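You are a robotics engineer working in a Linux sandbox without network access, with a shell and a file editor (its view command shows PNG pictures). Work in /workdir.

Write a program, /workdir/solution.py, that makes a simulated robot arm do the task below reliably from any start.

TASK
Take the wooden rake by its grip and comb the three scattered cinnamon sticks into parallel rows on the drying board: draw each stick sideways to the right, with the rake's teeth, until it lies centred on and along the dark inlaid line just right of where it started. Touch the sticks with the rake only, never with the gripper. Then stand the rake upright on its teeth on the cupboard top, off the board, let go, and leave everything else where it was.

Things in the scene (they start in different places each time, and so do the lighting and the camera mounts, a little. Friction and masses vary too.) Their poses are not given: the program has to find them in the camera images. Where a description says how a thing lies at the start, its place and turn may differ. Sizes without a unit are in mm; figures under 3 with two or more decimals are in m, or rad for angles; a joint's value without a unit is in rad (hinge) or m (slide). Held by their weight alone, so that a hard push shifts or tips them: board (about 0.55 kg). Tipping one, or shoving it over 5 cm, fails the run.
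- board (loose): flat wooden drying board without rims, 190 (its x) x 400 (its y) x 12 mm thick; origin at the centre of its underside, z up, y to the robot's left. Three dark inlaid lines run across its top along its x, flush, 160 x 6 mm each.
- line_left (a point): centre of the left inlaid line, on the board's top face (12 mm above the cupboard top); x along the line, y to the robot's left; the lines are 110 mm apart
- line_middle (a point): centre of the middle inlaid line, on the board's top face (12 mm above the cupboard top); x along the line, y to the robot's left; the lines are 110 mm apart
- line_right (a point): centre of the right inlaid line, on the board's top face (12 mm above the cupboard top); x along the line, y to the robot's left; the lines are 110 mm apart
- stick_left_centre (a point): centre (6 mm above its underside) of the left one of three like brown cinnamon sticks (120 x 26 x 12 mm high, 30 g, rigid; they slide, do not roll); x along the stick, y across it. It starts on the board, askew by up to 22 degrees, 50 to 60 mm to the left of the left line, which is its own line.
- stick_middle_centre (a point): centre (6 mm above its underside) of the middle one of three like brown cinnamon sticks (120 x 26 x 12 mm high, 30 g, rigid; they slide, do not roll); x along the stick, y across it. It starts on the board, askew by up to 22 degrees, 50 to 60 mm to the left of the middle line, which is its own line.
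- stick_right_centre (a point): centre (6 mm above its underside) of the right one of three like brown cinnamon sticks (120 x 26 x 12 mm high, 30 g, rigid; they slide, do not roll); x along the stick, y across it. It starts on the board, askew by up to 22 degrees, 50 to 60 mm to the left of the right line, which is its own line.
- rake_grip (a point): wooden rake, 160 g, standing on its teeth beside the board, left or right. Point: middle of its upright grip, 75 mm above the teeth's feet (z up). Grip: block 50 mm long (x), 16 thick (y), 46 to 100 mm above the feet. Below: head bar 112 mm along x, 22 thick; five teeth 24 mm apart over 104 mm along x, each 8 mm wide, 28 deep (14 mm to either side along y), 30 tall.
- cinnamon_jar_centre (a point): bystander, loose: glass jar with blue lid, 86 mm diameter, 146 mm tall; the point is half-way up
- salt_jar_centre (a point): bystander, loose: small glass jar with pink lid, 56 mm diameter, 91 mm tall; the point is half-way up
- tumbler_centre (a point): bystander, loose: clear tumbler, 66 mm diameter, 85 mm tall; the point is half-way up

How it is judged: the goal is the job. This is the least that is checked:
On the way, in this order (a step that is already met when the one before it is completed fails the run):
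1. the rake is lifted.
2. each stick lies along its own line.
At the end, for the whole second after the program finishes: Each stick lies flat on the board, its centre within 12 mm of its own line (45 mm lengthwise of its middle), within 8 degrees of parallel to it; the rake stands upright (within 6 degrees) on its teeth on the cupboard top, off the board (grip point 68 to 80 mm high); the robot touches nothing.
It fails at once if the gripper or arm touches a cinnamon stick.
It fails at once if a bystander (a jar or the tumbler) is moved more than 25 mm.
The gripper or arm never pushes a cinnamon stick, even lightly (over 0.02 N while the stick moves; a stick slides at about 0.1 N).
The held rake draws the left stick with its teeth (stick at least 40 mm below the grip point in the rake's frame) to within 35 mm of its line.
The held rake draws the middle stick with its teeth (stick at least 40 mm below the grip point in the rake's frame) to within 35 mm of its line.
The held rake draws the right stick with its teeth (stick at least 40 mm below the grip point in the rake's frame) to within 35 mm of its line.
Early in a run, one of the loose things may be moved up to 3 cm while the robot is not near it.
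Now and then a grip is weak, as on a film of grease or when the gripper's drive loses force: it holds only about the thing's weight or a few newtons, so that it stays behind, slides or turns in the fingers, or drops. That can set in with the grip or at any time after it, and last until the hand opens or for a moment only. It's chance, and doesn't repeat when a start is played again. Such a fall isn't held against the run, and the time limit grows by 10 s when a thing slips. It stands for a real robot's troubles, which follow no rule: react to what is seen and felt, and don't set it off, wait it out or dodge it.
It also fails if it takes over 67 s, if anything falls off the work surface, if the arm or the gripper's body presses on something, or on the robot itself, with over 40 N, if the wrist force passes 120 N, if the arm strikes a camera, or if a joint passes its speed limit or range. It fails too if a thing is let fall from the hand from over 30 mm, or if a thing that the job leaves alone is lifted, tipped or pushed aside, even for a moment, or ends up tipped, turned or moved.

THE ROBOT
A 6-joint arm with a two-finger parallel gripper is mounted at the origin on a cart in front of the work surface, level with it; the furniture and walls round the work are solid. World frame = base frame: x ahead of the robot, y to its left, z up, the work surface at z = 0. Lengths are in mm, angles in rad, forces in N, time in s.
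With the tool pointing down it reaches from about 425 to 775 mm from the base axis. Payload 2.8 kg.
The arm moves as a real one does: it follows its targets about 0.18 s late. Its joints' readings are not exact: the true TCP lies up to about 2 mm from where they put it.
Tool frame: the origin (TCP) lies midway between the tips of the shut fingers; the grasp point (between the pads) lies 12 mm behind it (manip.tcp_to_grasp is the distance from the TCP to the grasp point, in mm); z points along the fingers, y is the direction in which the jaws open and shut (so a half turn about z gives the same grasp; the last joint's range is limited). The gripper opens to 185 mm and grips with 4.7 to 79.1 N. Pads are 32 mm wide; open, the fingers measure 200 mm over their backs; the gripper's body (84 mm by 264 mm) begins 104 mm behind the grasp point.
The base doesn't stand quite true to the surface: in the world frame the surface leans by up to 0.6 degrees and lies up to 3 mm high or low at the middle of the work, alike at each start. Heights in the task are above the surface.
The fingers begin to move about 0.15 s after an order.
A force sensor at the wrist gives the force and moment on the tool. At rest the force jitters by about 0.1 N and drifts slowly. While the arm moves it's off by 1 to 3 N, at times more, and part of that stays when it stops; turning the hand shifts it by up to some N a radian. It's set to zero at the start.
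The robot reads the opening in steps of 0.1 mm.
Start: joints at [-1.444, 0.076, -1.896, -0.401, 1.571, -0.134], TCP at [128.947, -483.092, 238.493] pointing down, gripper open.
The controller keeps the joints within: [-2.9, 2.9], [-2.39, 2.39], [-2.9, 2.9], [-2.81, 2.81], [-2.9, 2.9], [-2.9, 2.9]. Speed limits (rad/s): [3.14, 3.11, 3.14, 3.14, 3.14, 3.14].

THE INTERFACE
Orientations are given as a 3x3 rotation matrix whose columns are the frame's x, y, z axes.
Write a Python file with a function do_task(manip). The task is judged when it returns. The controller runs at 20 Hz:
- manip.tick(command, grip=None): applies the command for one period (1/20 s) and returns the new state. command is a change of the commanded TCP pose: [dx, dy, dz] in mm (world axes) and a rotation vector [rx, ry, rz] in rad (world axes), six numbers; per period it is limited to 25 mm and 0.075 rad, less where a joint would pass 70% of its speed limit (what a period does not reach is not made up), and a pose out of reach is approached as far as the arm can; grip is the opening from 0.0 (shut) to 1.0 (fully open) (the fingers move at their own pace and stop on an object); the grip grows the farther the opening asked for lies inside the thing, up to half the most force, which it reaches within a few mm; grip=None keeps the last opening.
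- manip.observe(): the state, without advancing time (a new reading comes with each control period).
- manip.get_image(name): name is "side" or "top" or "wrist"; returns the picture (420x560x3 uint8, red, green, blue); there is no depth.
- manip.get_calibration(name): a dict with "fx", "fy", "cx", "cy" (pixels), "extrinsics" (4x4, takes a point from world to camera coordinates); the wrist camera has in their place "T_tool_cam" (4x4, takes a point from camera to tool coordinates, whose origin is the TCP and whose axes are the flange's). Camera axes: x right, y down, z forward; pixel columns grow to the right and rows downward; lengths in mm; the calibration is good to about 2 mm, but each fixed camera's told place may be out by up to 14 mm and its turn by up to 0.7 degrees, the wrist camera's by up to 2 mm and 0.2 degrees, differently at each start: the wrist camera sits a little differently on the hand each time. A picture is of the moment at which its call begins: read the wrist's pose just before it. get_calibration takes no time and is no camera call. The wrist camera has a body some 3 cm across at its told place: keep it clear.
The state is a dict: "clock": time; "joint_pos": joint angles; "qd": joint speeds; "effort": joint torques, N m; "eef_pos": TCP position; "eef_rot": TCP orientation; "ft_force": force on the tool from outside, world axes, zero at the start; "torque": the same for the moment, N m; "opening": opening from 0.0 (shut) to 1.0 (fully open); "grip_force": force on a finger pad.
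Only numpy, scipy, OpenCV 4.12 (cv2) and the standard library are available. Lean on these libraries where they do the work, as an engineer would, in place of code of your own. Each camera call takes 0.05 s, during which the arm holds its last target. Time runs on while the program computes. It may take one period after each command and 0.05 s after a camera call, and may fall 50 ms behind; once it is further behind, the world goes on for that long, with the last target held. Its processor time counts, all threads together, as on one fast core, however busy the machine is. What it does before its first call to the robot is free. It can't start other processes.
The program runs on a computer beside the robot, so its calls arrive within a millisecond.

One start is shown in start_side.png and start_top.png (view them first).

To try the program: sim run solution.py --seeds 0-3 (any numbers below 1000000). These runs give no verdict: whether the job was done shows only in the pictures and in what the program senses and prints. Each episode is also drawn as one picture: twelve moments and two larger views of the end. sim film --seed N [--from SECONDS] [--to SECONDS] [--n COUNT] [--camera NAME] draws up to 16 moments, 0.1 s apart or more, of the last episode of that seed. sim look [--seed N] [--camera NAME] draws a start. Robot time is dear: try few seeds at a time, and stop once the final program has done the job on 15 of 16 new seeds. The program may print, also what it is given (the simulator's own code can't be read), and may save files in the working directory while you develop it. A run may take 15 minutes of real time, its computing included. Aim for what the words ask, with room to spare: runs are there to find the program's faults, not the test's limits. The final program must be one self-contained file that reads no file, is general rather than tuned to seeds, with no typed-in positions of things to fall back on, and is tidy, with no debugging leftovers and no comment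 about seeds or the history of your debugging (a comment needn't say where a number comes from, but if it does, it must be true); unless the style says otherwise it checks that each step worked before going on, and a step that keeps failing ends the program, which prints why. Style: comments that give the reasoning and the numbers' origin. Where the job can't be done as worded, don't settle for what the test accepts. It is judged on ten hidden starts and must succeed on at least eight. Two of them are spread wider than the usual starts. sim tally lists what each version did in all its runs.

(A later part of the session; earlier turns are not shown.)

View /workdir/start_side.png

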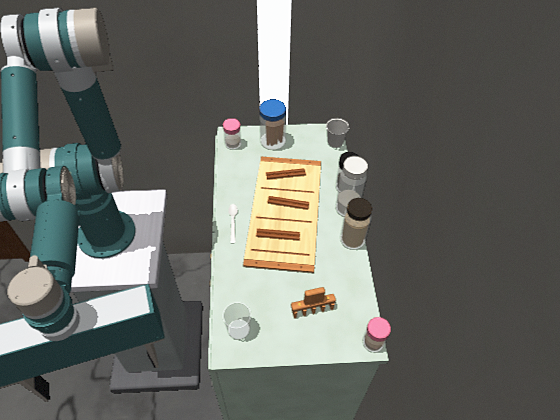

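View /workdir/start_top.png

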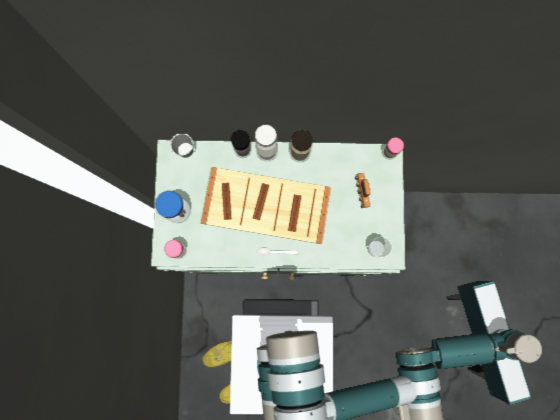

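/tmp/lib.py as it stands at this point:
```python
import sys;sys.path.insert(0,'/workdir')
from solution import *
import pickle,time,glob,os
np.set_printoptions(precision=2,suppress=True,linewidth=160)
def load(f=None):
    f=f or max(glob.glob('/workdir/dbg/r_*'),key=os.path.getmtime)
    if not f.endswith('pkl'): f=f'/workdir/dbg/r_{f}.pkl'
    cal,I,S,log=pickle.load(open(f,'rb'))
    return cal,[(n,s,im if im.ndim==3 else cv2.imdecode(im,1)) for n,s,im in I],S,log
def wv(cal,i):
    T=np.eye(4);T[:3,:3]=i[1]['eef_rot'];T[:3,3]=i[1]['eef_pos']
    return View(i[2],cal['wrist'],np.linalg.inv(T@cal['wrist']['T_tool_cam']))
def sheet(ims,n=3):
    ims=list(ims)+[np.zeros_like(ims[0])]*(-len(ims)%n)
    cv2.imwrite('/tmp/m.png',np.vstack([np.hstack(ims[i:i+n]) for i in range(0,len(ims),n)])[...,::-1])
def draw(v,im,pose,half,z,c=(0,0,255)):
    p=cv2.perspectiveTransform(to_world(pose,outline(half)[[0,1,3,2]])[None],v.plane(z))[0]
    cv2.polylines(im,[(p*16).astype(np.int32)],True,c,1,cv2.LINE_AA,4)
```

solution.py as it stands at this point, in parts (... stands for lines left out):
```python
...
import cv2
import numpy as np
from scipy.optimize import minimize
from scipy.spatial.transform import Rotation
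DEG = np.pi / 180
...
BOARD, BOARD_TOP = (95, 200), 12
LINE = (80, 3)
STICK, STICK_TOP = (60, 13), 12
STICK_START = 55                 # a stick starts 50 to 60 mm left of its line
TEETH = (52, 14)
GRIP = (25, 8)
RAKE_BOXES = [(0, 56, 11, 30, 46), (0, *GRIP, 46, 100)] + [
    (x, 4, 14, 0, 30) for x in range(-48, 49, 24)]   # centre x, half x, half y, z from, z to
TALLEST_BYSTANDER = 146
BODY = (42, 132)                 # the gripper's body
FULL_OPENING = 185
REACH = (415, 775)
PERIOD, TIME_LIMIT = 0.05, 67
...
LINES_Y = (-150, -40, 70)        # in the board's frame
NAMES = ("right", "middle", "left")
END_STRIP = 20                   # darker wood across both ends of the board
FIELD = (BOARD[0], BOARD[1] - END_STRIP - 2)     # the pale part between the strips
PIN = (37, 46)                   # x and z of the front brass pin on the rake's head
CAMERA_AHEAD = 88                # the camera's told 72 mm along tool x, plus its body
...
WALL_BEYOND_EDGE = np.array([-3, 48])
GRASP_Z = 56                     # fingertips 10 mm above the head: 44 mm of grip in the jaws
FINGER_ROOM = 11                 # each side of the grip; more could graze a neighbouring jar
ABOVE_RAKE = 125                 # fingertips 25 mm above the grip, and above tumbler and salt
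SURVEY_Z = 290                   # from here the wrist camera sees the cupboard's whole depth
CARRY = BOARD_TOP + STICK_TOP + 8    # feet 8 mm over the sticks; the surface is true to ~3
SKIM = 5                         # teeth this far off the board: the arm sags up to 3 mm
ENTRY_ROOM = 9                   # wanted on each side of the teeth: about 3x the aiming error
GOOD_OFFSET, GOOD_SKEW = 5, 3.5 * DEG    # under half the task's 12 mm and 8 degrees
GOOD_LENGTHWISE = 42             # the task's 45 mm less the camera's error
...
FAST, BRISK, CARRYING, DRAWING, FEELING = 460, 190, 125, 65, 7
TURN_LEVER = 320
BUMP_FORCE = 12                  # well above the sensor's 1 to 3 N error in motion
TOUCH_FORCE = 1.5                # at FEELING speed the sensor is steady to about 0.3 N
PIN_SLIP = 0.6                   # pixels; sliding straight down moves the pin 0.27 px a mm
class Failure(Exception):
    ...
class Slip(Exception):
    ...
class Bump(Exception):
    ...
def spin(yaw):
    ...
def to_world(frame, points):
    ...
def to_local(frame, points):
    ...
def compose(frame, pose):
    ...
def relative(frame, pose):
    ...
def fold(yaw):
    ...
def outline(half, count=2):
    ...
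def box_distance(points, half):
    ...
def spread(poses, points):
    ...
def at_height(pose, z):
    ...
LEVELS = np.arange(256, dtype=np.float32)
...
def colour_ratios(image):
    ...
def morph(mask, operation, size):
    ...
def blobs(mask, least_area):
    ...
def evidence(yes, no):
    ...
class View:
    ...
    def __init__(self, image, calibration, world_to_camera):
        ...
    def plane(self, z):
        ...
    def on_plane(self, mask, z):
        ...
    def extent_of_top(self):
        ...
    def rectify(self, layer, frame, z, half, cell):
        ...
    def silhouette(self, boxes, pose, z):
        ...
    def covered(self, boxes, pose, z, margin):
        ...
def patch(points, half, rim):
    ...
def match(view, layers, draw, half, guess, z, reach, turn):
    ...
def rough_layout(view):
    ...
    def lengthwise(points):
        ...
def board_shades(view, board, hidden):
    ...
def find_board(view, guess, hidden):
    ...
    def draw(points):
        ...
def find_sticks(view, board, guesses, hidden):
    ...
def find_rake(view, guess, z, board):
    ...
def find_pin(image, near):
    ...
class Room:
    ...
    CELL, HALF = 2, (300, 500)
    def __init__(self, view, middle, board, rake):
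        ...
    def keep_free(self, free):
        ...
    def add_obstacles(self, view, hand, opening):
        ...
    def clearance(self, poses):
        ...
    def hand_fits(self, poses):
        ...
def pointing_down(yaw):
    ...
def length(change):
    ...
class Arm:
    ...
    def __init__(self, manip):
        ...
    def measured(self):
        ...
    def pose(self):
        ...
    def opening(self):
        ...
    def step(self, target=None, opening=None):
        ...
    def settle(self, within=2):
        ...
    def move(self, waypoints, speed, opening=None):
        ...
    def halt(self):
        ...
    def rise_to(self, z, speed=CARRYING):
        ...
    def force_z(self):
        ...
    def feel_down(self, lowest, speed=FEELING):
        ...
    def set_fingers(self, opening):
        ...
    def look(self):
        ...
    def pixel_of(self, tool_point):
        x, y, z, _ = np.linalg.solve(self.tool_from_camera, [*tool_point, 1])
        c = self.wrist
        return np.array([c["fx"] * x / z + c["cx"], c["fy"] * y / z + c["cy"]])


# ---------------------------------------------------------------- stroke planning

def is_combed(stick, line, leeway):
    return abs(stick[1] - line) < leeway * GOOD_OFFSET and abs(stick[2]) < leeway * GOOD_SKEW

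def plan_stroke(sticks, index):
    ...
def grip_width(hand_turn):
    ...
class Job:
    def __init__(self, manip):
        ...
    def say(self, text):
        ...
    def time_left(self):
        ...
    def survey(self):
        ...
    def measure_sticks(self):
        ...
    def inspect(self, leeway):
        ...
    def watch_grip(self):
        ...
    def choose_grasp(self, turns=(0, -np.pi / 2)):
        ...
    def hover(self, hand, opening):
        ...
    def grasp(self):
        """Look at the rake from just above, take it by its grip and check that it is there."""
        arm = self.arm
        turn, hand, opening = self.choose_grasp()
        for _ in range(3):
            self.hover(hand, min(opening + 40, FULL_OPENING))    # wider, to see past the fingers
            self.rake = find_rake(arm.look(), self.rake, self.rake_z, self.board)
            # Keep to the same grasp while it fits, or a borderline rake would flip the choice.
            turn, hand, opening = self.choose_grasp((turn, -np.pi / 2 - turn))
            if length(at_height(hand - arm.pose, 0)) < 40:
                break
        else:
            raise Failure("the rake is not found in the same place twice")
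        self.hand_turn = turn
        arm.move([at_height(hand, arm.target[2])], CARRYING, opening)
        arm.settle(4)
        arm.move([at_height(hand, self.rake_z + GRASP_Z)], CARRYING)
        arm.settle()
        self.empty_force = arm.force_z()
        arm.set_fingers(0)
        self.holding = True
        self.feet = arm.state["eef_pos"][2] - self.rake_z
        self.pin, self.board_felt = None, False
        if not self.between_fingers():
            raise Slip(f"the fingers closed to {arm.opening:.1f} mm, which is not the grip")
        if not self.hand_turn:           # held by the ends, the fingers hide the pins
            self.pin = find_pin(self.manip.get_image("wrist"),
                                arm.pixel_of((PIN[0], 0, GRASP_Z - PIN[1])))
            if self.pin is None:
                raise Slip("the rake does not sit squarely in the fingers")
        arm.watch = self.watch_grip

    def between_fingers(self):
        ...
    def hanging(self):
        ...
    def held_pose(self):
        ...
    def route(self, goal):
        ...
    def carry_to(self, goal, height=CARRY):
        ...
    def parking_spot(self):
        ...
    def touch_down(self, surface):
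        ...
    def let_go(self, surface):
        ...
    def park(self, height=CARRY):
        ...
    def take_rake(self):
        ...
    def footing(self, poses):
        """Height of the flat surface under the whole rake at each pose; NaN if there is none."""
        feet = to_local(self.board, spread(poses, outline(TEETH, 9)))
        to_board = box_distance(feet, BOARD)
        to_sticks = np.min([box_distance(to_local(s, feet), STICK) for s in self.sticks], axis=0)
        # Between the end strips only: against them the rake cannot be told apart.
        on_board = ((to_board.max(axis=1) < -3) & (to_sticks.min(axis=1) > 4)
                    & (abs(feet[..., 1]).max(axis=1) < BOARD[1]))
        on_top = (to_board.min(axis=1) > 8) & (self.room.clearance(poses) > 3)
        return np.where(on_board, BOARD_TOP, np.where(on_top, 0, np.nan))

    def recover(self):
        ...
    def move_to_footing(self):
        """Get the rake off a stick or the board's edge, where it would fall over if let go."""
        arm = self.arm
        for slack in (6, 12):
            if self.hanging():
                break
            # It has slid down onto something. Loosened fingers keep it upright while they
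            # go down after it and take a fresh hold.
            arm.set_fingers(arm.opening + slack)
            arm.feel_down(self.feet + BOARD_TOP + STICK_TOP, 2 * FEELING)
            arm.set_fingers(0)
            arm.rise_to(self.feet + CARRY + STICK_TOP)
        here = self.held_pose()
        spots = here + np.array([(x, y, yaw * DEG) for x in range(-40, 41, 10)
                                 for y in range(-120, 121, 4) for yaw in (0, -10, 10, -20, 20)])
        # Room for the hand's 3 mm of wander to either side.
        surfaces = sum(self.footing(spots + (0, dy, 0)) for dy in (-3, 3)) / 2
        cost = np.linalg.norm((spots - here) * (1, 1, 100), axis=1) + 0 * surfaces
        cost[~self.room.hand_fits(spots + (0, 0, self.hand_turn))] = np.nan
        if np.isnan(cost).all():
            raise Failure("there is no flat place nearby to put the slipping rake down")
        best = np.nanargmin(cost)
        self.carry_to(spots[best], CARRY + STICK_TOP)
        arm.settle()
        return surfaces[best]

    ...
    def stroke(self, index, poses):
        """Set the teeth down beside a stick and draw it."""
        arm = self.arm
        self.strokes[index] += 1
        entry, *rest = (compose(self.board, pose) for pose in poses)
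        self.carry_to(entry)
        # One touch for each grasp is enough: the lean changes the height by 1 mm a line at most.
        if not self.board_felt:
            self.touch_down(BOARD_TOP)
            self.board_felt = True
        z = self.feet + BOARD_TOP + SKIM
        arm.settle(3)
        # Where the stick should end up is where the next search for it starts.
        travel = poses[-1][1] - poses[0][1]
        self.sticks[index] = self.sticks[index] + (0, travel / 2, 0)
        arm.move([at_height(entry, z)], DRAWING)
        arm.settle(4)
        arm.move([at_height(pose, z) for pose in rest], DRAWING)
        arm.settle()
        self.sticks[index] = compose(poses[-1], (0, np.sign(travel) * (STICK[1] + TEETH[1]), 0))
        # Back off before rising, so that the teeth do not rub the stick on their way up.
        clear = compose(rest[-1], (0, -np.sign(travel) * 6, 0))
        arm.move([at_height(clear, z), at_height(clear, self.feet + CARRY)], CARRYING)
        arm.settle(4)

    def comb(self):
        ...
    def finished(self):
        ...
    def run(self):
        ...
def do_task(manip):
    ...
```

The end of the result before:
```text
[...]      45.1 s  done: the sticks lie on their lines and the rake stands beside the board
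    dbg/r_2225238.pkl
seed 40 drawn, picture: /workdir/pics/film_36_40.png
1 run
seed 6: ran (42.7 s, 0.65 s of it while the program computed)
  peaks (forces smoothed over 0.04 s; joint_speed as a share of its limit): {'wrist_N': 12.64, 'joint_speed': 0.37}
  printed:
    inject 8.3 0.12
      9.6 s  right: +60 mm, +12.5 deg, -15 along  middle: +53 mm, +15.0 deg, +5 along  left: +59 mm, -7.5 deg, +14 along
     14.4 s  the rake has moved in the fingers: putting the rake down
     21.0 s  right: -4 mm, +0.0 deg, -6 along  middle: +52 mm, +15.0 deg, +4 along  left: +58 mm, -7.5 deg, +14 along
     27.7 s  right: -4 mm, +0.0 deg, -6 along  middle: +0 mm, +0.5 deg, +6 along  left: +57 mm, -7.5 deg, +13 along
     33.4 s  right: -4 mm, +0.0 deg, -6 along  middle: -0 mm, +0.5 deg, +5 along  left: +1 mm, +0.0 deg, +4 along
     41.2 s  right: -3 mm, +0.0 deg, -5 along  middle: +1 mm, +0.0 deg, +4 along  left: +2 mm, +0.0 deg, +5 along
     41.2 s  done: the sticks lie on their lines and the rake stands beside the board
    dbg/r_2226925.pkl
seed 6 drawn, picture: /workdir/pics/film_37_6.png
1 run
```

```bash
cd /tmp; cat > t5.py <<'E'
from lib import *
for f in sorted(glob.glob('/workdir/dbg/r_2*')):
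    cal,I,S,log=load(f)
    P=[r for n,k,_,r,t in log if n=='find_pin' and r is not None]; st=[l[3] for l in log if l[0]=='find_sticks']
    if not st or any(s is None for s in st[-1]): continue
    c=cal['wrist'];T=c['T_tool_cam'];d=T[:3,:3]@[(P[-1][0]-c['cx'])/c['fx'],(P[-1][1]-c['cy'])/c['fy'],1]
    p=T[:3,3]+d*(10-T[2,3])/d[2]
    print(f[-11:],p[:2],np.array([s[1] for s in st[-1]])-LINES_Y)
cal,I,S,log=load('2226925');P=[(I[k][1]['clock'],*r) for n,k,_,r,t in log if n=='find_pin' and r is not None];P=np.array(P);print((P-[0,*P[0,1:]])[10:46:2].T)
E
python3 t5.py
```

```text
2186260.pkl [36.31 -0.76] [-1.  0.  1.]
2186691.pkl [36.18 -0.19] [-2. -0.  1.]
2186974.pkl [35.96 -0.23] [-1. -0.  1.]
2188397.pkl [36.13 -1.15] [-1. -0.  1.]
2191540.pkl [36.57 -0.54] [1.   2.01 2.  ]
2191921.pkl [36.38 -0.13] [-0.  0. -0.]
2193424.pkl [37.25 -2.06] [2. 2. 2.]
2194987.pkl [37.4   0.38] [0.   1.02 1.  ]
2197803.pkl [37.01 -2.12] [1. 3. 3.]
2199339.pkl [37.51 -0.86] [ 84.36 -24.96  54.28]
2201022.pkl [35.03 -0.67] [-0.  1.  1.]
2202626.pkl [36.89 -0.68] [0.   0.99 1.  ]
2204567.pkl [36.36 -0.73] [0. 1. 1.]
2206522.pkl [37.78 -0.56] [1.   0.01 2.  ]
2208653.pkl [35.93 -3.24] [2.01 3.   3.  ]
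2210276.pkl [38.2   0.33] [-1.01  1.16 -0.02]
2212897.pkl [37.54 -2.04] [2. 3. 4.]
2214775.pkl [35.88 -0.3 ] [-0.  1.  1.]
2217010.pkl [35.59 -2.25] [2. 3. 2.]
2218556.pkl [36.21 -1.08] [ 0. -0.  1.]
2220266.pkl [37.28 -0.63] [1.   0.99 1.  ]
2222223.pkl [37.14 -0.73] [1. 2. 2.]
2225238.pkl [36.19 -2.18] [2. 3. 3.]
2226925.pkl [36.36 -0.07] [-2.64  0.99  2.  ]
[[ 7.74  8.14  8.54  8.94  9.34  9.78 10.18 10.58 10.98 11.38 11.78 12.18 12.58 12.98 13.38 13.78 14.18 19.23]
 [-0.02 -0.08 -0.03  0.01 -0.03 -0.04 -0.04 -0.03 -0.01 -0.06 -0.07  0.01 -0.08 -0.04 -0.04 -0.05  0.    0.05]
 [-0.06 -0.02 -0.02 -0.1  -0.06 -0.06 -0.05 -0.08 -0.03 -0.04  0.02  0.06 -0.04 -0.04 -0.04 -0.02 -0.02 -0.36]]
```

```bash
cd /tmp; cat > t6.py <<'E'
from lib import *
cal,I,S,log=load('2226925')
ks=[(k,r) for n,k,_,r,t in log if n=='find_pin' and 13.7<I[k][1]['clock']<20]
print([(round(I[k][1]['clock'],2),r) for k,r in ks])
sheet([cv2.resize(I[k][2][130:340,220:360],None,fx=2.5,fy=2.5) for k,r in ks[:5]],5)
E
python3 t6.py; python3 tl.py 2226925 .05 13.9 15
```

View /tmp/m.png

```text
[(13.78, array([291.83, 190.76])), (13.98, array([291.81, 190.69])), (14.18, array([291.88, 190.75])), (14.38, array([291.79, 189.88])), (19.23, array([291.93, 190.42])), (19.33, array([291.91, 190.42])), (19.53, array([291.97, 190.5 ])), (19.73, array([291.9 , 190.43])), (19.98, array([291.93, 190.47]))]
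13.93 [ 476.9 -132.    70.7] -0.05  15.9 39.5 [-0.9  0.2 -2.7]
13.98 [ 477.6 -135.    70.6] -0.05  15.9 39.5 [-1.4  1.2 -2.5]
14.08 [ 479.3 -141.4   70.7] -0.05  15.9 39.5 [-1.1 -0.3 -2.6]
14.13 [ 480.  -144.3   70.7] -0.05  15.9 39.5 [-1.4  0.2 -1.2]
14.18 [ 480.6 -147.4   70.6] -0.05  15.9 39.5 [-0.5  0.3 -1.5]
14.28 [ 482.3 -153.7   70.7] -0.05  16.0 19.3 [-1.1 -0.3 -1.1]
14.33 [ 482.9 -155.9   70.8] -0.05  16.0 17.8 [-1.7  1.1  0.7]
14.38 [ 483.3 -157.6   70.8] -0.05  15.9 39.6 [-1.1 -0.5 -1.1]
14.48 [ 483.7 -159.4   70.8] -0.05  15.9 39.5 [-0.6  0.2 -0.6]
14.53 [ 483.7 -159.7   70.8] -0.05  15.9 39.5 [-0.8 -0.2 -0.7]
14.58 [ 483.7 -159.8   70.8] -0.05  15.9 39.5 [-0.8  0.2 -0.8]
14.63 [ 483.7 -159.7   70.8] -0.05  15.9 39.5 [-0.8  0.2 -0.7]
14.68 [ 483.7 -159.8   70.8] -0.05  15.9 39.5 [-0.9  0.1 -0.6]
14.73 [ 483.7 -159.8   70.8] -0.05  15.9 39.5 [-0.9  0.1 -0.6]
14.78 [ 483.7 -159.8   70.8] -0.05  15.9 39.6 [-1.   0.3 -0.8]
14.83 [ 483.7 -159.8   70.8] -0.05  15.9 39.5 [-0.8  0.  -0.8]
14.88 [ 483.7 -159.8   70.8] -0.05  15.9 39.5 [-0.8  0.1 -0.6]
14.93 [ 483.7 -159.8   70.8] -0.05  15.9 39.5 [-0.9  0.1 -0.7]
14.98 [ 483.7 -159.8   70.8] -0.05  15.9 39.5 [-0.8  0.1 -0.8]
```

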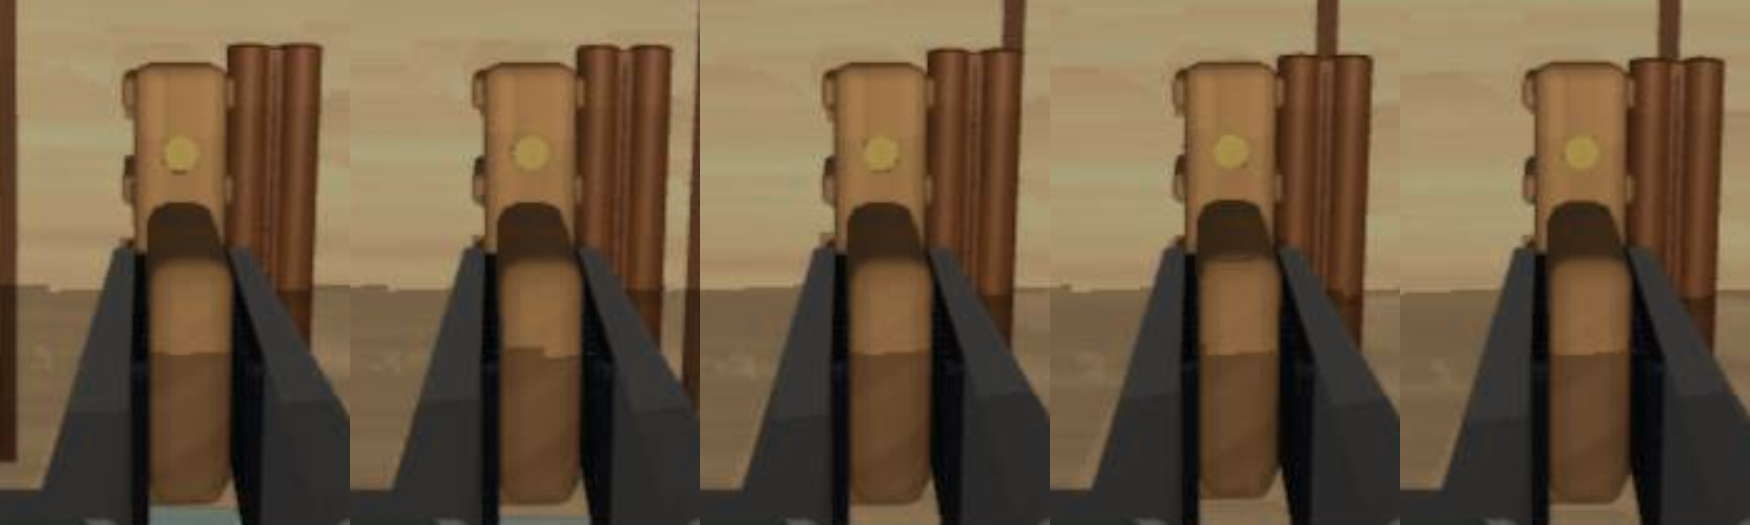

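```bash
cd /workdir; python3 - <<'E'
s=open('solution.py').read()
def rep(a,b):
    global s
    assert s.count(a)==1,a
    s=s.replace(a,b)
rep('''        return np.array([c["fx"] * x / z + c["cx"], c["fy"] * y / z + c["cy"]])
''','''        return np.array([c["fx"] * x / z + c["cx"], c["fy"] * y / z + c["cy"]])

    def centre_camera(self, tool_point, pixel):
        """Correct the camera's told sideways place from where a known tool point is seen."""
        depth = np.linalg.solve(self.tool_from_camera, [*tool_point, 1])[2]
        error = (pixel - self.pixel_of(tool_point))[0] * depth / self.wrist["fx"]
        self.tool_from_camera[1, 3] -= error     # picture columns run along tool y
''')
rep('''            self.pin = find_pin(self.manip.get_image("wrist"),
                                arm.pixel_of((PIN[0], 0, GRASP_Z - PIN[1])))
            if self.pin is None:
                raise Slip("the rake does not sit squarely in the fingers")
''','''            place = (PIN[0], 0, GRASP_Z - PIN[1])
            self.pin = find_pin(self.manip.get_image("wrist"), arm.pixel_of(place))
            if self.pin is None:
                raise Slip("the rake does not sit squarely in the fingers")
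            # The jaws centre the rake, so its pin shows up the mount's sideways error, which
            # would otherwise leave every stick up to 3 mm off its line.
            arm.centre_camera(place, self.pin)
''')
rep('''        # Between the end strips only: against them the rake cannot be told apart.
        on_board = ((to_board.max(axis=1) < -3) & (to_sticks.min(axis=1) > 4)
                    & (abs(feet[..., 1]).max(axis=1) < BOARD[1]))
''','''        # Between the end strips only: against them the rake could not be found again.
        on_board = (box_distance(feet, FIELD).max(axis=1) < -3) & (to_sticks.min(axis=1) > 4)
''')
rep('''        cost = np.linalg.norm((spots - here) * (1, 1, 100), axis=1) + 0 * surfaces
        cost[~self.room.hand_fits(spots + (0, 0, self.hand_turn))] = np.nan
        if np.isnan(cost).all():
            raise Failure("there is no flat place nearby to put the slipping rake down")
        best = np.nanargmin(cost)
''','''        usable = np.flatnonzero(~np.isnan(surfaces)
                                & self.room.hand_fits(spots + (0, 0, self.hand_turn)))
        if not len(usable):
            raise Failure("there is no flat place nearby to put the slipping rake down")
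        best = min(usable, key=lambda k: np.linalg.norm((spots[k] - here) * (1, 1, 100)))
''')
rep('''        # Where the stick should end up is where the next search for it starts.
        travel = poses[-1][1] - poses[0][1]
        self.sticks[index] = self.sticks[index] + (0, travel / 2, 0)
        arm.move([at_height(entry, z)], DRAWING)
        arm.settle(4)
''','''        arm.move([at_height(entry, z)], DRAWING)
        arm.settle(4)
        # The next search for the stick starts half-way if the stroke is cut short, else just
        # in front of the teeth.
        travel = poses[-1][1] - poses[0][1]
        self.sticks[index] = self.sticks[index] + (0, travel / 2, 0)
''')
open('solution.py','w').write(s)
E
sed -n '1,75p;405,940p' solution.py; awk 'length>100' solution.py
```

```text
"""Comb three cinnamon sticks onto their inlaid lines with a hand rake.

The top camera finds the board and the rake roughly; everything that has to be exact is
measured with the wrist camera just before it is used. The rake is held deep and carried
low, so that if it slides it lands on its teeth while still between the fingers. The sticks
are drawn right one first, because a combed stick would close the gap that its right-hand
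neighbour is entered by. Then the rake is stood on a free spot beside the board.

Units are mm, rad, N and s. A "pose" is (x, y, yaw) seen from above; a "hand pose" is
(x, y, z, yaw) of the TCP with the fingers pointing down.
"""
import cv2
import numpy as np
from scipy.optimize import minimize
from scipy.spatial.transform import Rotation

DEG = np.pi / 180

# Sizes from the task. Pairs are half sizes along x and y.
BOARD, BOARD_TOP = (95, 200), 12
LINE = (80, 3)
STICK, STICK_TOP = (60, 13), 12
STICK_START = 55                 # a stick starts 50 to 60 mm left of its line
TEETH = (52, 14)
GRIP = (25, 8)
RAKE_BOXES = [(0, 56, 11, 30, 46), (0, *GRIP, 46, 100)] + [
    (x, 4, 14, 0, 30) for x in range(-48, 49, 24)]   # centre x, half x, half y, z from, z to
TALLEST_BYSTANDER = 146
BODY = (42, 132)                 # the gripper's body
FULL_OPENING = 185
REACH = (415, 775)
PERIOD, TIME_LIMIT = 0.05, 67

# Measured in wrist camera pictures.
LINES_Y = (-150, -40, 70)        # in the board's frame
NAMES = ("right", "middle", "left")
END_STRIP = 20                   # darker wood across both ends of the board
FIELD = (BOARD[0], BOARD[1] - END_STRIP - 2)     # the pale part between the strips
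PIN = (37, 46)                   # x and z of the front brass pin on the rake's head
CAMERA_AHEAD = 88                # the camera's told 72 mm along tool x, plus its body
# The walls are too featureless to locate in a run, so they are taken from the cupboard's
# edges. The far wall is flush with its edge (felt); the left one stands about 50 mm beyond
# its edge (triangulated; the gripper's body was still free 58 mm beyond it).
WALL_BEYOND_EDGE = np.array([-3, 48])

GRASP_Z = 56                     # fingertips 10 mm above the head: 44 mm of grip in the jaws
FINGER_ROOM = 11                 # each side of the grip; more could graze a neighbouring jar
ABOVE_RAKE = 125                 # fingertips 25 mm above the grip, and above tumbler and salt
SURVEY_Z = 290                   # from here the wrist camera sees the cupboard's whole depth
CARRY = BOARD_TOP + STICK_TOP + 8    # feet 8 mm over the sticks; the surface is true to ~3
SKIM = 5                         # teeth this far off the board: the arm sags up to 3 mm
ENTRY_ROOM = 9                   # wanted on each side of the teeth: about 3x the aiming error
GOOD_OFFSET, GOOD_SKEW = 5, 3.5 * DEG    # under half the task's 12 mm and 8 degrees
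GOOD_LENGTHWISE = 42             # the task's 45 mm less the camera's error

# Speeds in mm/s. A turn counts as TURN_LEVER mm a radian, which keeps FAST under both of
# the controller's limits (25 mm and 0.075 rad a period).
# It takes about 0.3 s to notice a dropped rake and stop, so at CARRYING it shoves a stick
# under 40 mm, which still leaves a gap for the teeth.
FAST, BRISK, CARRYING, DRAWING, FEELING = 460, 190, 125, 65, 7
TURN_LEVER = 320
BUMP_FORCE = 12                  # well above the sensor's 1 to 3 N error in motion
TOUCH_FORCE = 1.5                # at FEELING speed the sensor is steady to about 0.3 N
PIN_SLIP = 0.6                   # pixels; sliding straight down moves the pin 0.27 px a mm


class Failure(Exception):
    """The job cannot go on."""


class Slip(Exception):
    """The rake is no longer held as it was."""


class Bump(Exception):
        return self.distance[cells[..., 1], cells[..., 0]].min(axis=1) - TEETH[1]

    def hand_fits(self, poses):
        """Whether the hand at each pose is within reach, and body and camera off the walls."""
        extent = spread(poses, [*outline(BODY), (CAMERA_AHEAD, 0)]).max(axis=1)
        radius = np.linalg.norm(np.atleast_2d(poses)[:, :2], axis=1)
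        return (extent < self.walls).all(axis=1) & (radius > REACH[0]) & (radius < REACH[1])


# ---------------------------------------------------------------- the arm

def pointing_down(yaw):
    return Rotation.from_euler("z", yaw).as_matrix() @ np.diag([1.0, -1.0, -1.0])


def length(change):
    """Size of a change of hand pose, in mm."""
    return np.maximum(np.linalg.norm(change[..., :3], axis=-1), TURN_LEVER * abs(change[..., 3]))


class Arm:
    """Moves the downward-pointing hand along straight legs, guarded by the force sensor."""

    def __init__(self, manip):
        self.manip = manip
        self.state = manip.observe()
        self.wrist = manip.get_calibration("wrist")
        self.tool_from_camera = np.array(self.wrist["T_tool_cam"], float)
        self.target = self.measured()
        self.rotation = self.state["eef_rot"]
        self.watch = None              # called after every period while something is held

    def measured(self):
        rotation = self.state["eef_rot"]
        return np.r_[self.state["eef_pos"], np.arctan2(rotation[1, 0], rotation[0, 0])]

    @property
    def pose(self):
        return self.target[[0, 1, 3]]

    @property
    def opening(self):
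        return self.state["opening"] * FULL_OPENING

    def step(self, target=None, opening=None):
        """One period towards target. The controller drops whatever exceeds its limit for a
        period, so the step is cut to size here and the target on record stays true."""
        change = np.zeros(4) if target is None else target - self.target
        target = self.target + change / max(1, length(change) / (FAST * PERIOD))
        rotation = pointing_down(target[3])
        turn = Rotation.from_matrix(rotation @ self.rotation.T).as_rotvec()
        self.state = self.manip.tick(np.r_[target[:3] - self.target[:3], turn],
                                     None if opening is None else opening / FULL_OPENING)
        self.target, self.rotation = target, rotation
        if self.watch:
            self.watch()

    def settle(self, within=2):
        """Let the arm catch up with its target: it runs 0.18 s behind."""
        goal = self.target
        for count in range(1, 40):
            if (length(self.measured() - goal) < within
                    and abs(self.state["qd"]).max() < 0.015 * within):
                return
            if count % 12 == 0 and np.linalg.norm(self.state["ft_force"]) < BUMP_FORCE / 2:
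                # Long overdue and not in contact: the controller cut a step short. Make it up.
                self.target = self.measured()
                self.rotation = self.state["eef_rot"]
            self.step(goal)
        raise Bump(f"the hand does not get to {goal[:3].round()}")

    def move(self, waypoints, speed, opening=None):
        """One trapezoidal run through hand poses, reaching its speed in a quarter second."""
        path = np.vstack([self.target, waypoints])
        marks = np.r_[0, np.cumsum(length(np.diff(path, axis=0)) + 1e-6)]
        start_force, acceleration = self.state["ft_force"], speed / 0.25
        done = pace = 0
        clock = self.state["clock"] - PERIOD
        while done < marks[-1]:
            # Each slip picture holds the arm for a period, which the next step makes up.
            elapsed = np.clip(self.state["clock"] - clock, PERIOD, 2 * PERIOD)
            clock = self.state["clock"]
            pace = min(speed, pace + acceleration * elapsed,
                       np.sqrt(2 * acceleration * (marks[-1] - done)))
            done = min(done + min(pace * elapsed, FAST * PERIOD), marks[-1])
            self.step(np.array([np.interp(done, marks, axis) for axis in path.T]), opening)
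            if np.linalg.norm(self.state["ft_force"] - start_force) > BUMP_FORCE:
                self.step(self.measured())       # stop pushing
                raise Bump(f"the hand met something at {self.state['eef_pos'].round()}")

    def halt(self):
        """Stop short: take back the lag, but never downwards, which would press on something."""
        here = self.measured()
        self.step(np.r_[here[:2], max(here[2], self.target[2]), here[3]])
        for _ in range(7):
            self.step()

    def rise_to(self, z, speed=CARRYING):
        self.move([at_height(self.pose, z)], speed)
        self.settle(4)

    def force_z(self):
        """Vertical force at rest, averaged over the jitter."""
        readings = []
        for _ in range(3):
            self.step()
            readings.append(self.state["ft_force"][2])
        return np.mean(readings)

    def feel_down(self, lowest, speed=FEELING):
        """Creep down until something pushes back; the TCP height then, or None."""
        resting = self.force_z()
        while self.target[2] > lowest:
            self.step(self.target - (0, 0, speed * PERIOD, 0))
            if self.state["ft_force"][2] - resting > TOUCH_FORCE + speed / 20:
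                height = self.state["eef_pos"][2]
                self.step(at_height(self.pose, height))    # take back the lag at once
                return height
        return None

    def set_fingers(self, opening):
        """Order an opening and wait out the fingers' 0.15 s delay and their travel."""
        for count in range(30):
            before = self.opening
            self.step(opening=opening)
            if count > 3 and abs(self.opening - before) < 0.3:
                return

    def look(self):
        self.state = self.manip.observe()
        tool = np.eye(4)
        tool[:3, :3], tool[:3, 3] = self.state["eef_rot"], self.state["eef_pos"]
        return View(self.manip.get_image("wrist"), self.wrist,
                    np.linalg.inv(tool @ self.tool_from_camera))

    def pixel_of(self, tool_point):
        x, y, z, _ = np.linalg.solve(self.tool_from_camera, [*tool_point, 1])
        c = self.wrist
        return np.array([c["fx"] * x / z + c["cx"], c["fy"] * y / z + c["cy"]])

    def centre_camera(self, tool_point, pixel):
        """Correct the camera's told sideways place from where a known tool point is seen."""
        depth = np.linalg.solve(self.tool_from_camera, [*tool_point, 1])[2]
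        error = (pixel - self.pixel_of(tool_point))[0] * depth / self.wrist["fx"]
        self.tool_from_camera[1, 3] -= error     # picture columns run along tool y


# ---------------------------------------------------------------- stroke planning

def is_combed(stick, line, leeway):
    return abs(stick[1] - line) < leeway * GOOD_OFFSET and abs(stick[2]) < leeway * GOOD_SKEW


def plan_stroke(sticks, index):
    """Rake poses in the board's frame for one stroke, or None if there is no room for it.

    Two sticks skewed towards each other leave as little as 31 mm for teeth 28 mm deep, so the
    rake's turn and its shift along the sticks are searched for the roomiest way in.
    """
    stick, line = sticks[index], LINES_Y[index]
    side = 1 if stick[1] > line - GOOD_OFFSET else -1     # -1 brings back an overshot stick
    if any(side * (stick[1] - s[1]) > 0 and side * (line - s[1]) < 65 for s in sticks):
        return None                    # it would shut the gap to the stick beyond its line
    own = to_world(stick, outline(STICK, 25))
    behind = [to_world(s, outline(STICK, 25)) for s in sticks if side * (s[1] - stick[1]) > 0]
    behind = np.vstack([np.empty((0, 2)), *behind])
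    options = []
    for yaw in stick[2] + np.arange(-24, 25, 3) * DEG:
        for shift in range(-45, 46, 5):
            frame = np.array([stick[0] + shift, stick[1], yaw])
            near, far = (side * p[abs(p[:, 0]) < TEETH[0] + 6, 1]
                         for p in (to_local(frame, own), to_local(frame, behind)))
            room = min((far.min(initial=np.inf) - near.max()) / 2 - TEETH[1], ENTRY_ROOM)
            # Room comes first; then a centred rake, turned a little less than the stick.
            cost = -room + 0.06 * abs(shift) + 2 * abs(yaw - 0.7 * stick[2])
            entry = compose(frame, (0, side * (near.max() + room + TEETH[1]), 0))
            options.append((cost, room, shift, entry))
    _, room, shift, entry = min(options, key=lambda option: option[0])
    if room < 1:
        return None
    travel = stick[1] - line
    if abs(shift) > 25:
        # So far off centre the stick would swing away: only open the gap for the next stroke.
        return [entry, entry - (0, side * (room + min(15, abs(travel))), 0)]
    # Friction takes the stick along on a slant of up to 1 in 4, towards the line's middle.
    slant = np.clip(stick[0], -abs(travel) / 4, abs(travel) / 4)
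    end = np.array([stick[0] + shift - slant, line + side * (STICK[1] + TEETH[1]), 0])
    # The rake is square to the line after 60% of the way; the rest squares the stick.
    return [entry, np.r_[0.4 * entry[:2] + 0.6 * end[:2], 0], end]


# ---------------------------------------------------------------- the job

def grip_width(hand_turn):
    return 2 * GRIP[0 if hand_turn else 1]


class Job:
    def __init__(self, manip):
        self.manip = manip
        self.arm = Arm(manip)
        self.board = self.room = None
        self.sticks = [np.array([0.0, line + STICK_START, 0]) for line in LINES_Y]
        self.strokes = [0, 0, 0]
        self.rake = None               # its pose when last seen or put down
        self.rake_z = 0                # height of what it stands on: top or board
        self.feet = GRASP_Z            # TCP height at which the held rake's feet reach the top
        self.holding = False
        self.board_felt = False
        self.hand_turn = 0             # yaw of the hand against the held rake
        self.empty_force = 0           # vertical force just before the grasp
        self.pin = None                # the pin's pixel just after the grasp
        self.next_pin_check = 0

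    def say(self, text):
        print(f"{self.arm.state['clock']:5.1f} s  {text}")

    def time_left(self):
        return TIME_LIMIT - self.arm.state["clock"]

    # -- looking

    def survey(self):
        """Find board and rake roughly from above, then fly over the rake's side and measure."""
        arm, calibration = self.arm, self.manip.get_calibration("top")
        board, rake, middle, left_edge = rough_layout(
            View(self.manip.get_image("top"), calibration, np.array(calibration["extrinsics"])))
        # The top camera may be 35 mm out, so the body's whole swing stays inside the left edge.
        # The camera is tilted backwards: 25 mm past the middle keeps the far edge in the picture.
        goal = np.array([middle[0] + 25, min(rake[1], left_edge - np.hypot(*BODY))])
        # Swing round the base: a straight line would pass inside the arm's reach.
        ends = [(np.hypot(*p[:2]), np.arctan2(p[1], p[0]), *p[2:])
                for p in (arm.target, (*goal, SURVEY_Z, 0))]
        arm.move([(r * np.cos(a), r * np.sin(a), z, yaw)
                  for r, a, z, yaw in np.linspace(*ends, 20)[1:]], FAST)
< truncated lines 311-323 >
...elf.board, self.sticks, hidden)
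        self.sticks = sorted((old if new is None else new for old, new in zip(self.sticks, found)),
                             key=lambda stick: stick[1])
        return all(new is not None for new in found)

    def inspect(self, leeway):
        """Measure from over a gap near the board's middle; the sticks that still need drawing."""
        spots = np.arange(-60, 31, 5)    # the camera sees about 200 mm to either side
        for _ in range(3):
            gaps = np.min([abs(spots - stick[1]) for stick in self.sticks], axis=0)
            y = spots[np.argmax(gaps.clip(0, 50) - abs(spots - LINES_Y[1] / 2) / 50)]
            spot = compose(self.board, (0, y, 0))
            if self.holding:
                self.carry_to(spot)
            else:
                self.arm.move([at_height(spot, BOARD_TOP + ABOVE_RAKE)], FAST, opening=0)
            self.arm.settle()
            if self.measure_sticks():
                self.say("  ".join(
                    f"{name}: {s[1] - line:+.0f} mm, {s[2] / DEG:+.1f} deg, {s[0]:+.0f} along"
                    for name, s, line in zip(NAMES, self.sticks, LINES_Y)))
                return [k for k in range(3) if not is_combed(self.sticks[k], LINES_Y[k], leeway)]
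            spots = spots[abs(spots - y) > 20]
        raise Failure("not all three sticks can be seen on the board")

    def watch_grip(self):
        """Raise Slip if the squeeze fades or, checked five times a second, the pin has moved."""
        arm = self.arm
        if arm.state["grip_force"] < 15:     # a sound grip reads about 40 N
            raise Slip("the grip has lost its force")
        if self.pin is not None and arm.state["clock"] >= self.next_pin_check:
            self.next_pin_check = arm.state["clock"] + 3.5 * PERIOD
            pin = find_pin(self.manip.get_image("wrist"), self.pin)
            arm.state = self.manip.observe()
            if pin is None or np.linalg.norm(pin - self.pin) > PIN_SLIP:
                raise Slip("the rake has moved in the fingers")

    # -- taking, carrying and standing the rake

    def choose_grasp(self, turns=(0, -np.pi / 2)):
        """(turn of the hand against the rake, hand pose, opening) that keeps off the walls.

        Across the grip is the working grasp. Close to the left wall the 264 mm body does not
        fit that way, and the grip is taken by its ends, camera away from the wall. In the
        corner the hand also stays short, and the closing fingers slide the rake towards it.
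        """
        for turn in turns:
            for short in (0, 15, 30, 45) if turn else (0,):
                hand = compose(self.rake, (-short, 0, turn))
                # The near finger comes down twice that far from the grip's end.
                free = not short or self.room.clearance(compose(self.rake, (-2 * short, 0, 0))) > 5
                if free and self.room.hand_fits(hand):
                    return turn, hand, grip_width(turn) + 2 * (short + FINGER_ROOM)
        raise Failure("the gripper cannot get at the rake without touching a wall")

    def hover(self, hand, opening):
        """Bring the empty hand over the rake, turning it away from the walls if need be."""
        arm = self.arm
        path = [at_height(hand, self.rake_z + ABOVE_RAKE)]
        if not self.room.hand_fits(np.linspace(arm.pose, hand, 20)[1:]).all():
            inside = self.room.walls - np.hypot(*BODY)
            path[:0] = [np.r_[np.minimum(p[:2], inside), p[2:]] for p in (arm.target, path[0])]
        arm.move(path, FAST, opening)
        arm.settle()

    def grasp(self):
        """Look at the rake from just above, take it by its grip and check that it is there."""
        arm = self.arm
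        turn, hand, opening = self.choose_grasp()
        for _ in range(3):
            self.hover(hand, min(opening + 40, FULL_OPENING))    # wider, to see past the fingers
            self.rake = find_rake(arm.look(), self.rake, self.rake_z, self.board)
            # Keep to the same grasp while it fits, or a borderline rake would flip the choice.
            turn, hand, opening = self.choose_grasp((turn, -np.pi / 2 - turn))
            if length(at_height(hand - arm.pose, 0)) < 40:
                break
        else:
            raise Failure("the rake is not found in the same place twice")
        self.hand_turn = turn
        arm.move([at_height(hand, arm.target[2])], CARRYING, opening)
        arm.settle(4)
        arm.move([at_height(hand, self.rake_z + GRASP_Z)], CARRYING)
        arm.settle()
        self.empty_force = arm.force_z()
        arm.set_fingers(0)
        self.holding = True
        self.feet = arm.state["eef_pos"][2] - self.rake_z
        self.pin, self.board_felt = None, False
        if not self.between_fingers():
            raise Slip(f"the fingers closed to {arm.opening:.1f} mm, which is not the grip")
        if not self.hand_turn:           # held by the ends, the fingers hide the pins
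            place = (PIN[0], 0, GRASP_Z - PIN[1])
            self.pin = find_pin(self.manip.get_image("wrist"), arm.pixel_of(place))
            if self.pin is None:
                raise Slip("the rake does not sit squarely in the fingers")
            # The jaws centre the rake, so its pin shows up the mount's sideways error, which
            # would otherwise leave every stick up to 3 mm off its line.
            arm.centre_camera(place, self.pin)
        arm.watch = self.watch_grip

    def between_fingers(self):
        return self.holding and abs(self.arm.opening - grip_width(self.hand_turn)) < 3

    def hanging(self):
        """Whether the wrist carries the rake: at least half of its 1.6 N."""
        return self.empty_force - self.arm.force_z() > 0.8

    def held_pose(self):
        return self.arm.pose - (0, 0, self.hand_turn)

    def route(self, goal):
        """Shortest low way for the rake, with at most one bend, past the bystanders; or None."""
        start, room = self.held_pose(), self.room
        # 22 mm covers the tumbler's rim, which overhangs the base that is seen, and map error.
        wanted = min(22, *room.clearance([start, goal]) - 2)
        bends = [(start + goal) / 2] + [
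            np.r_[start[:2] + (dx, dy), yaw] for dx in range(-180, 181, 30)
            for dy in range(-120, 121, 30) for yaw in (start[2], goal[2])]
        bends.sort(key=lambda b: np.hypot(*(b - start)[:2]) + np.hypot(*(goal - b)[:2]))
        for bend in bends:
            poses = np.vstack([np.linspace(start, bend, 20)[1:], np.linspace(bend, goal, 40)])
            off_board = box_distance(to_local(self.board, poses[:, :2]), BOARD) > -25
            if (np.all(room.clearance(poses)[off_board] >= wanted)
                    and room.hand_fits(poses + (0, 0, self.hand_turn)).all()):
                return [bend, goal]
        return None

    def carry_to(self, goal, height=CARRY):
        """Lift the rake's feet to a height and bring it over goal."""
        arm = self.arm
        if arm.target[2] < self.feet + height - 2:
            arm.rise_to(self.feet + height)
        path = self.route(goal)
        if path is not None:
            arm.move([at_height(p + (0, 0, self.hand_turn), self.feet + height) for p in path],
                     CARRYING)
            return
        # Hemmed in, so over the top. There is nowhere to put the rake down on the way, so a
        # slip is only acted on once it is down again.
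        self.say("no low way past the bystanders: lifting the rake over them")
        watch, arm.watch = arm.watch, None
        high, hand = self.feet + TALLEST_BYSTANDER + 20, goal + (0, 0, self.hand_turn)
        arm.move([at_height(arm.pose, high), at_height(hand, high),
                  at_height(hand, self.feet + height)], BRISK)
        arm.watch = watch

    def parking_spot(self):
        """The nearest roomy place on the bare top where the working grasp fits."""
        room, here = self.room, self.held_pose()
        spots = np.array([(x, y, 0.0) for x in range(-200, 201, 10)
                          for y in range(-400, 401, 10)]) + room.frame
        to_board = box_distance(to_local(self.board, spread(spots, outline(TEETH, 5))), BOARD)
        clearance = np.minimum(room.clearance(spots), to_board.min(axis=1))
        # 10 mm to spare at the walls, so that the grasp still fits after measuring again.
        fits = (room.hand_fits(spots + (10, 10, 0)) & room.hand_fits(spots)
                & room.hand_fits(spots + (0, 0, self.hand_turn)) & (clearance > 15))
        if not fits.any():
            raise Failure("there is no free place to stand the rake")
        # 45 mm of room still leaves some if a neighbour has been shifted 3 cm meanwhile.
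        cost = np.linalg.norm(spots[:, :2] - here[:2], axis=1) - 10 * clearance.clip(0, 45)
        return spots[fits][cost[fits].argmin()]

    def touch_down(self, surface):
        """Lower the held rake onto the top or the board and learn its true height there."""
        arm = self.arm
        arm.settle(3)
        # Lean and arm error put the surface within about 3 mm of where it is expected.
        arm.move([at_height(arm.pose, self.feet + surface + 4)], DRAWING)
        arm.settle()
        height = arm.feel_down(self.feet + surface - 7)
        if height is None:
            raise Slip("the rake's feet do not meet the surface")
        self.feet = height - surface

    def let_go(self, surface):
        arm = self.arm
        arm.watch = None
        if self.holding:
            self.rake, self.rake_z, self.holding = self.held_pose(), surface, False
        arm.set_fingers(grip_width(self.hand_turn) + 2 * FINGER_ROOM)
        arm.rise_to(max(surface + ABOVE_RAKE, arm.target[2]), BRISK)

    def park(self, height=CARRY):
        self.carry_to(self.parking_spot(), height)
        self.touch_down(0)
        self.let_go(0)

    def take_rake(self):
        """End up with the working grasp, first moving the rake off the wall if it needs that."""
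        arm = self.arm
        for _ in range(3):
            self.grasp()
            # Held by the ends it only has to clear the bare top.
            arm.rise_to(self.feet + (10 if self.hand_turn else CARRY))
            self.room.add_obstacles(arm.look(), arm.measured(), arm.opening)
            if not self.hand_turn:
                return
            self.say("the rake is too near the wall: moving it out by the ends of its grip")
            if not self.hanging():
                raise Slip("the rake stayed behind")
            self.park(10)
        raise Failure("the rake cannot be moved clear of the wall")

    # -- after a slip

    def footing(self, poses):
        """Height of the flat surface under the whole rake at each pose; NaN if there is none."""
        feet = to_local(self.board, spread(poses, outline(TEETH, 9)))
        to_board = box_distance(feet, BOARD)
        to_sticks = np.min([box_distance(to_local(s, feet), STICK) for s in self.sticks], axis=0)
        # Between the end strips only: against them the rake could not be found again.
        on_board = (box_distance(feet, FIELD).max(axis=1) < -3) & (to_sticks.min(axis=1) > 4)
        on_top = (to_board.min(axis=1) > 8) & (self.room.clearance(poses) > 3)
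        return np.where(on_board, BOARD_TOP, np.where(on_top, 0, np.nan))

    def recover(self):
        """Stand a slipping rake on the nearest flat place and let go, ready for a new grasp."""
        arm = self.arm
        arm.watch = None
        arm.halt()
        over_board = box_distance(to_local(self.board, arm.pose[:2]), BOARD) < 0
        surface = BOARD_TOP if over_board else 0
        # With its teeth already down among the sticks, the rake is over bare board.
        if self.between_fingers() and arm.target[2] > self.feet + surface + 2 * SKIM:
            if over_board:
                self.measure_sticks()
            if np.isnan(self.footing(self.held_pose())[0]):
                surface = self.move_to_footing()
        if self.between_fingers():
            arm.feel_down(self.feet + surface, 2 * FEELING)
        self.let_go(surface)

    def move_to_footing(self):
        """Get the rake off a stick or the board's edge, where it would fall over if let go."""
        arm = self.arm
        for slack in (6, 12):
            if self.hanging():
                break
            # It has slid down onto something. Loosened fingers keep it upright while they
            # go down after it and take a fresh hold.
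            arm.set_fingers(arm.opening + slack)
            arm.feel_down(self.feet + BOARD_TOP + STICK_TOP, 2 * FEELING)
            arm.set_fingers(0)
            arm.rise_to(self.feet + CARRY + STICK_TOP)
        here = self.held_pose()
        spots = here + np.array([(x, y, yaw * DEG) for x in range(-40, 41, 10)
                                 for y in range(-120, 121, 4) for yaw in (0, -10, 10, -20, 20)])
        # Room for the hand's 3 mm of wander to either side.
        surfaces = sum(self.footing(spots + (0, dy, 0)) for dy in (-3, 3)) / 2
        usable = np.flatnonzero(~np.isnan(surfaces)
                                & self.room.hand_fits(spots + (0, 0, self.hand_turn)))
        if not len(usable):
            raise Failure("there is no flat place nearby to put the slipping rake down")
        best = min(usable, key=lambda k: np.linalg.norm((spots[k] - here) * (1, 1, 100)))
        self.carry_to(spots[best], CARRY + STICK_TOP)
        arm.settle()
        return surfaces[best]

    # -- combing

    def stroke(self, index, poses):
        """Set the teeth down beside a stick and draw it."""
        arm = self.arm
        self.strokes[index] += 1
        entry, *rest = (compose(self.board, pose) for pose in poses)
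        self.carry_to(entry)
        # One touch for each grasp is enough: the lean changes the height by 1 mm a line at most.
        if not self.board_felt:
            self.touch_down(BOARD_TOP)
            self.board_felt = True
        z = self.feet + BOARD_TOP + SKIM
        arm.settle(3)
        arm.move([at_height(entry, z)], DRAWING)
        arm.settle(4)
        # The next search for the stick starts half-way if the stroke is cut short, else just
        # in front of the teeth.
        travel = poses[-1][1] - poses[0][1]
        self.sticks[index] = self.sticks[index] + (0, travel / 2, 0)
        arm.move([at_height(pose, z) for pose in rest], DRAWING)
        arm.settle()
        self.sticks[index] = compose(poses[-1], (0, np.sign(travel) * (STICK[1] + TEETH[1]), 0))
        # Back off before rising, so that the teeth do not rub the stick on their way up.
        clear = compose(rest[-1], (0, -np.sign(travel) * 6, 0))
        arm.move([at_height(clear, z), at_height(clear, self.feet + CARRY)], CARRYING)
        arm.settle(4)

    def comb(self):
        """Draw sticks, measuring after each stroke, until all three are seen on their lines."""
        # A further stroke takes about 6 s and parking 8 s, so late in the run a stick is
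```

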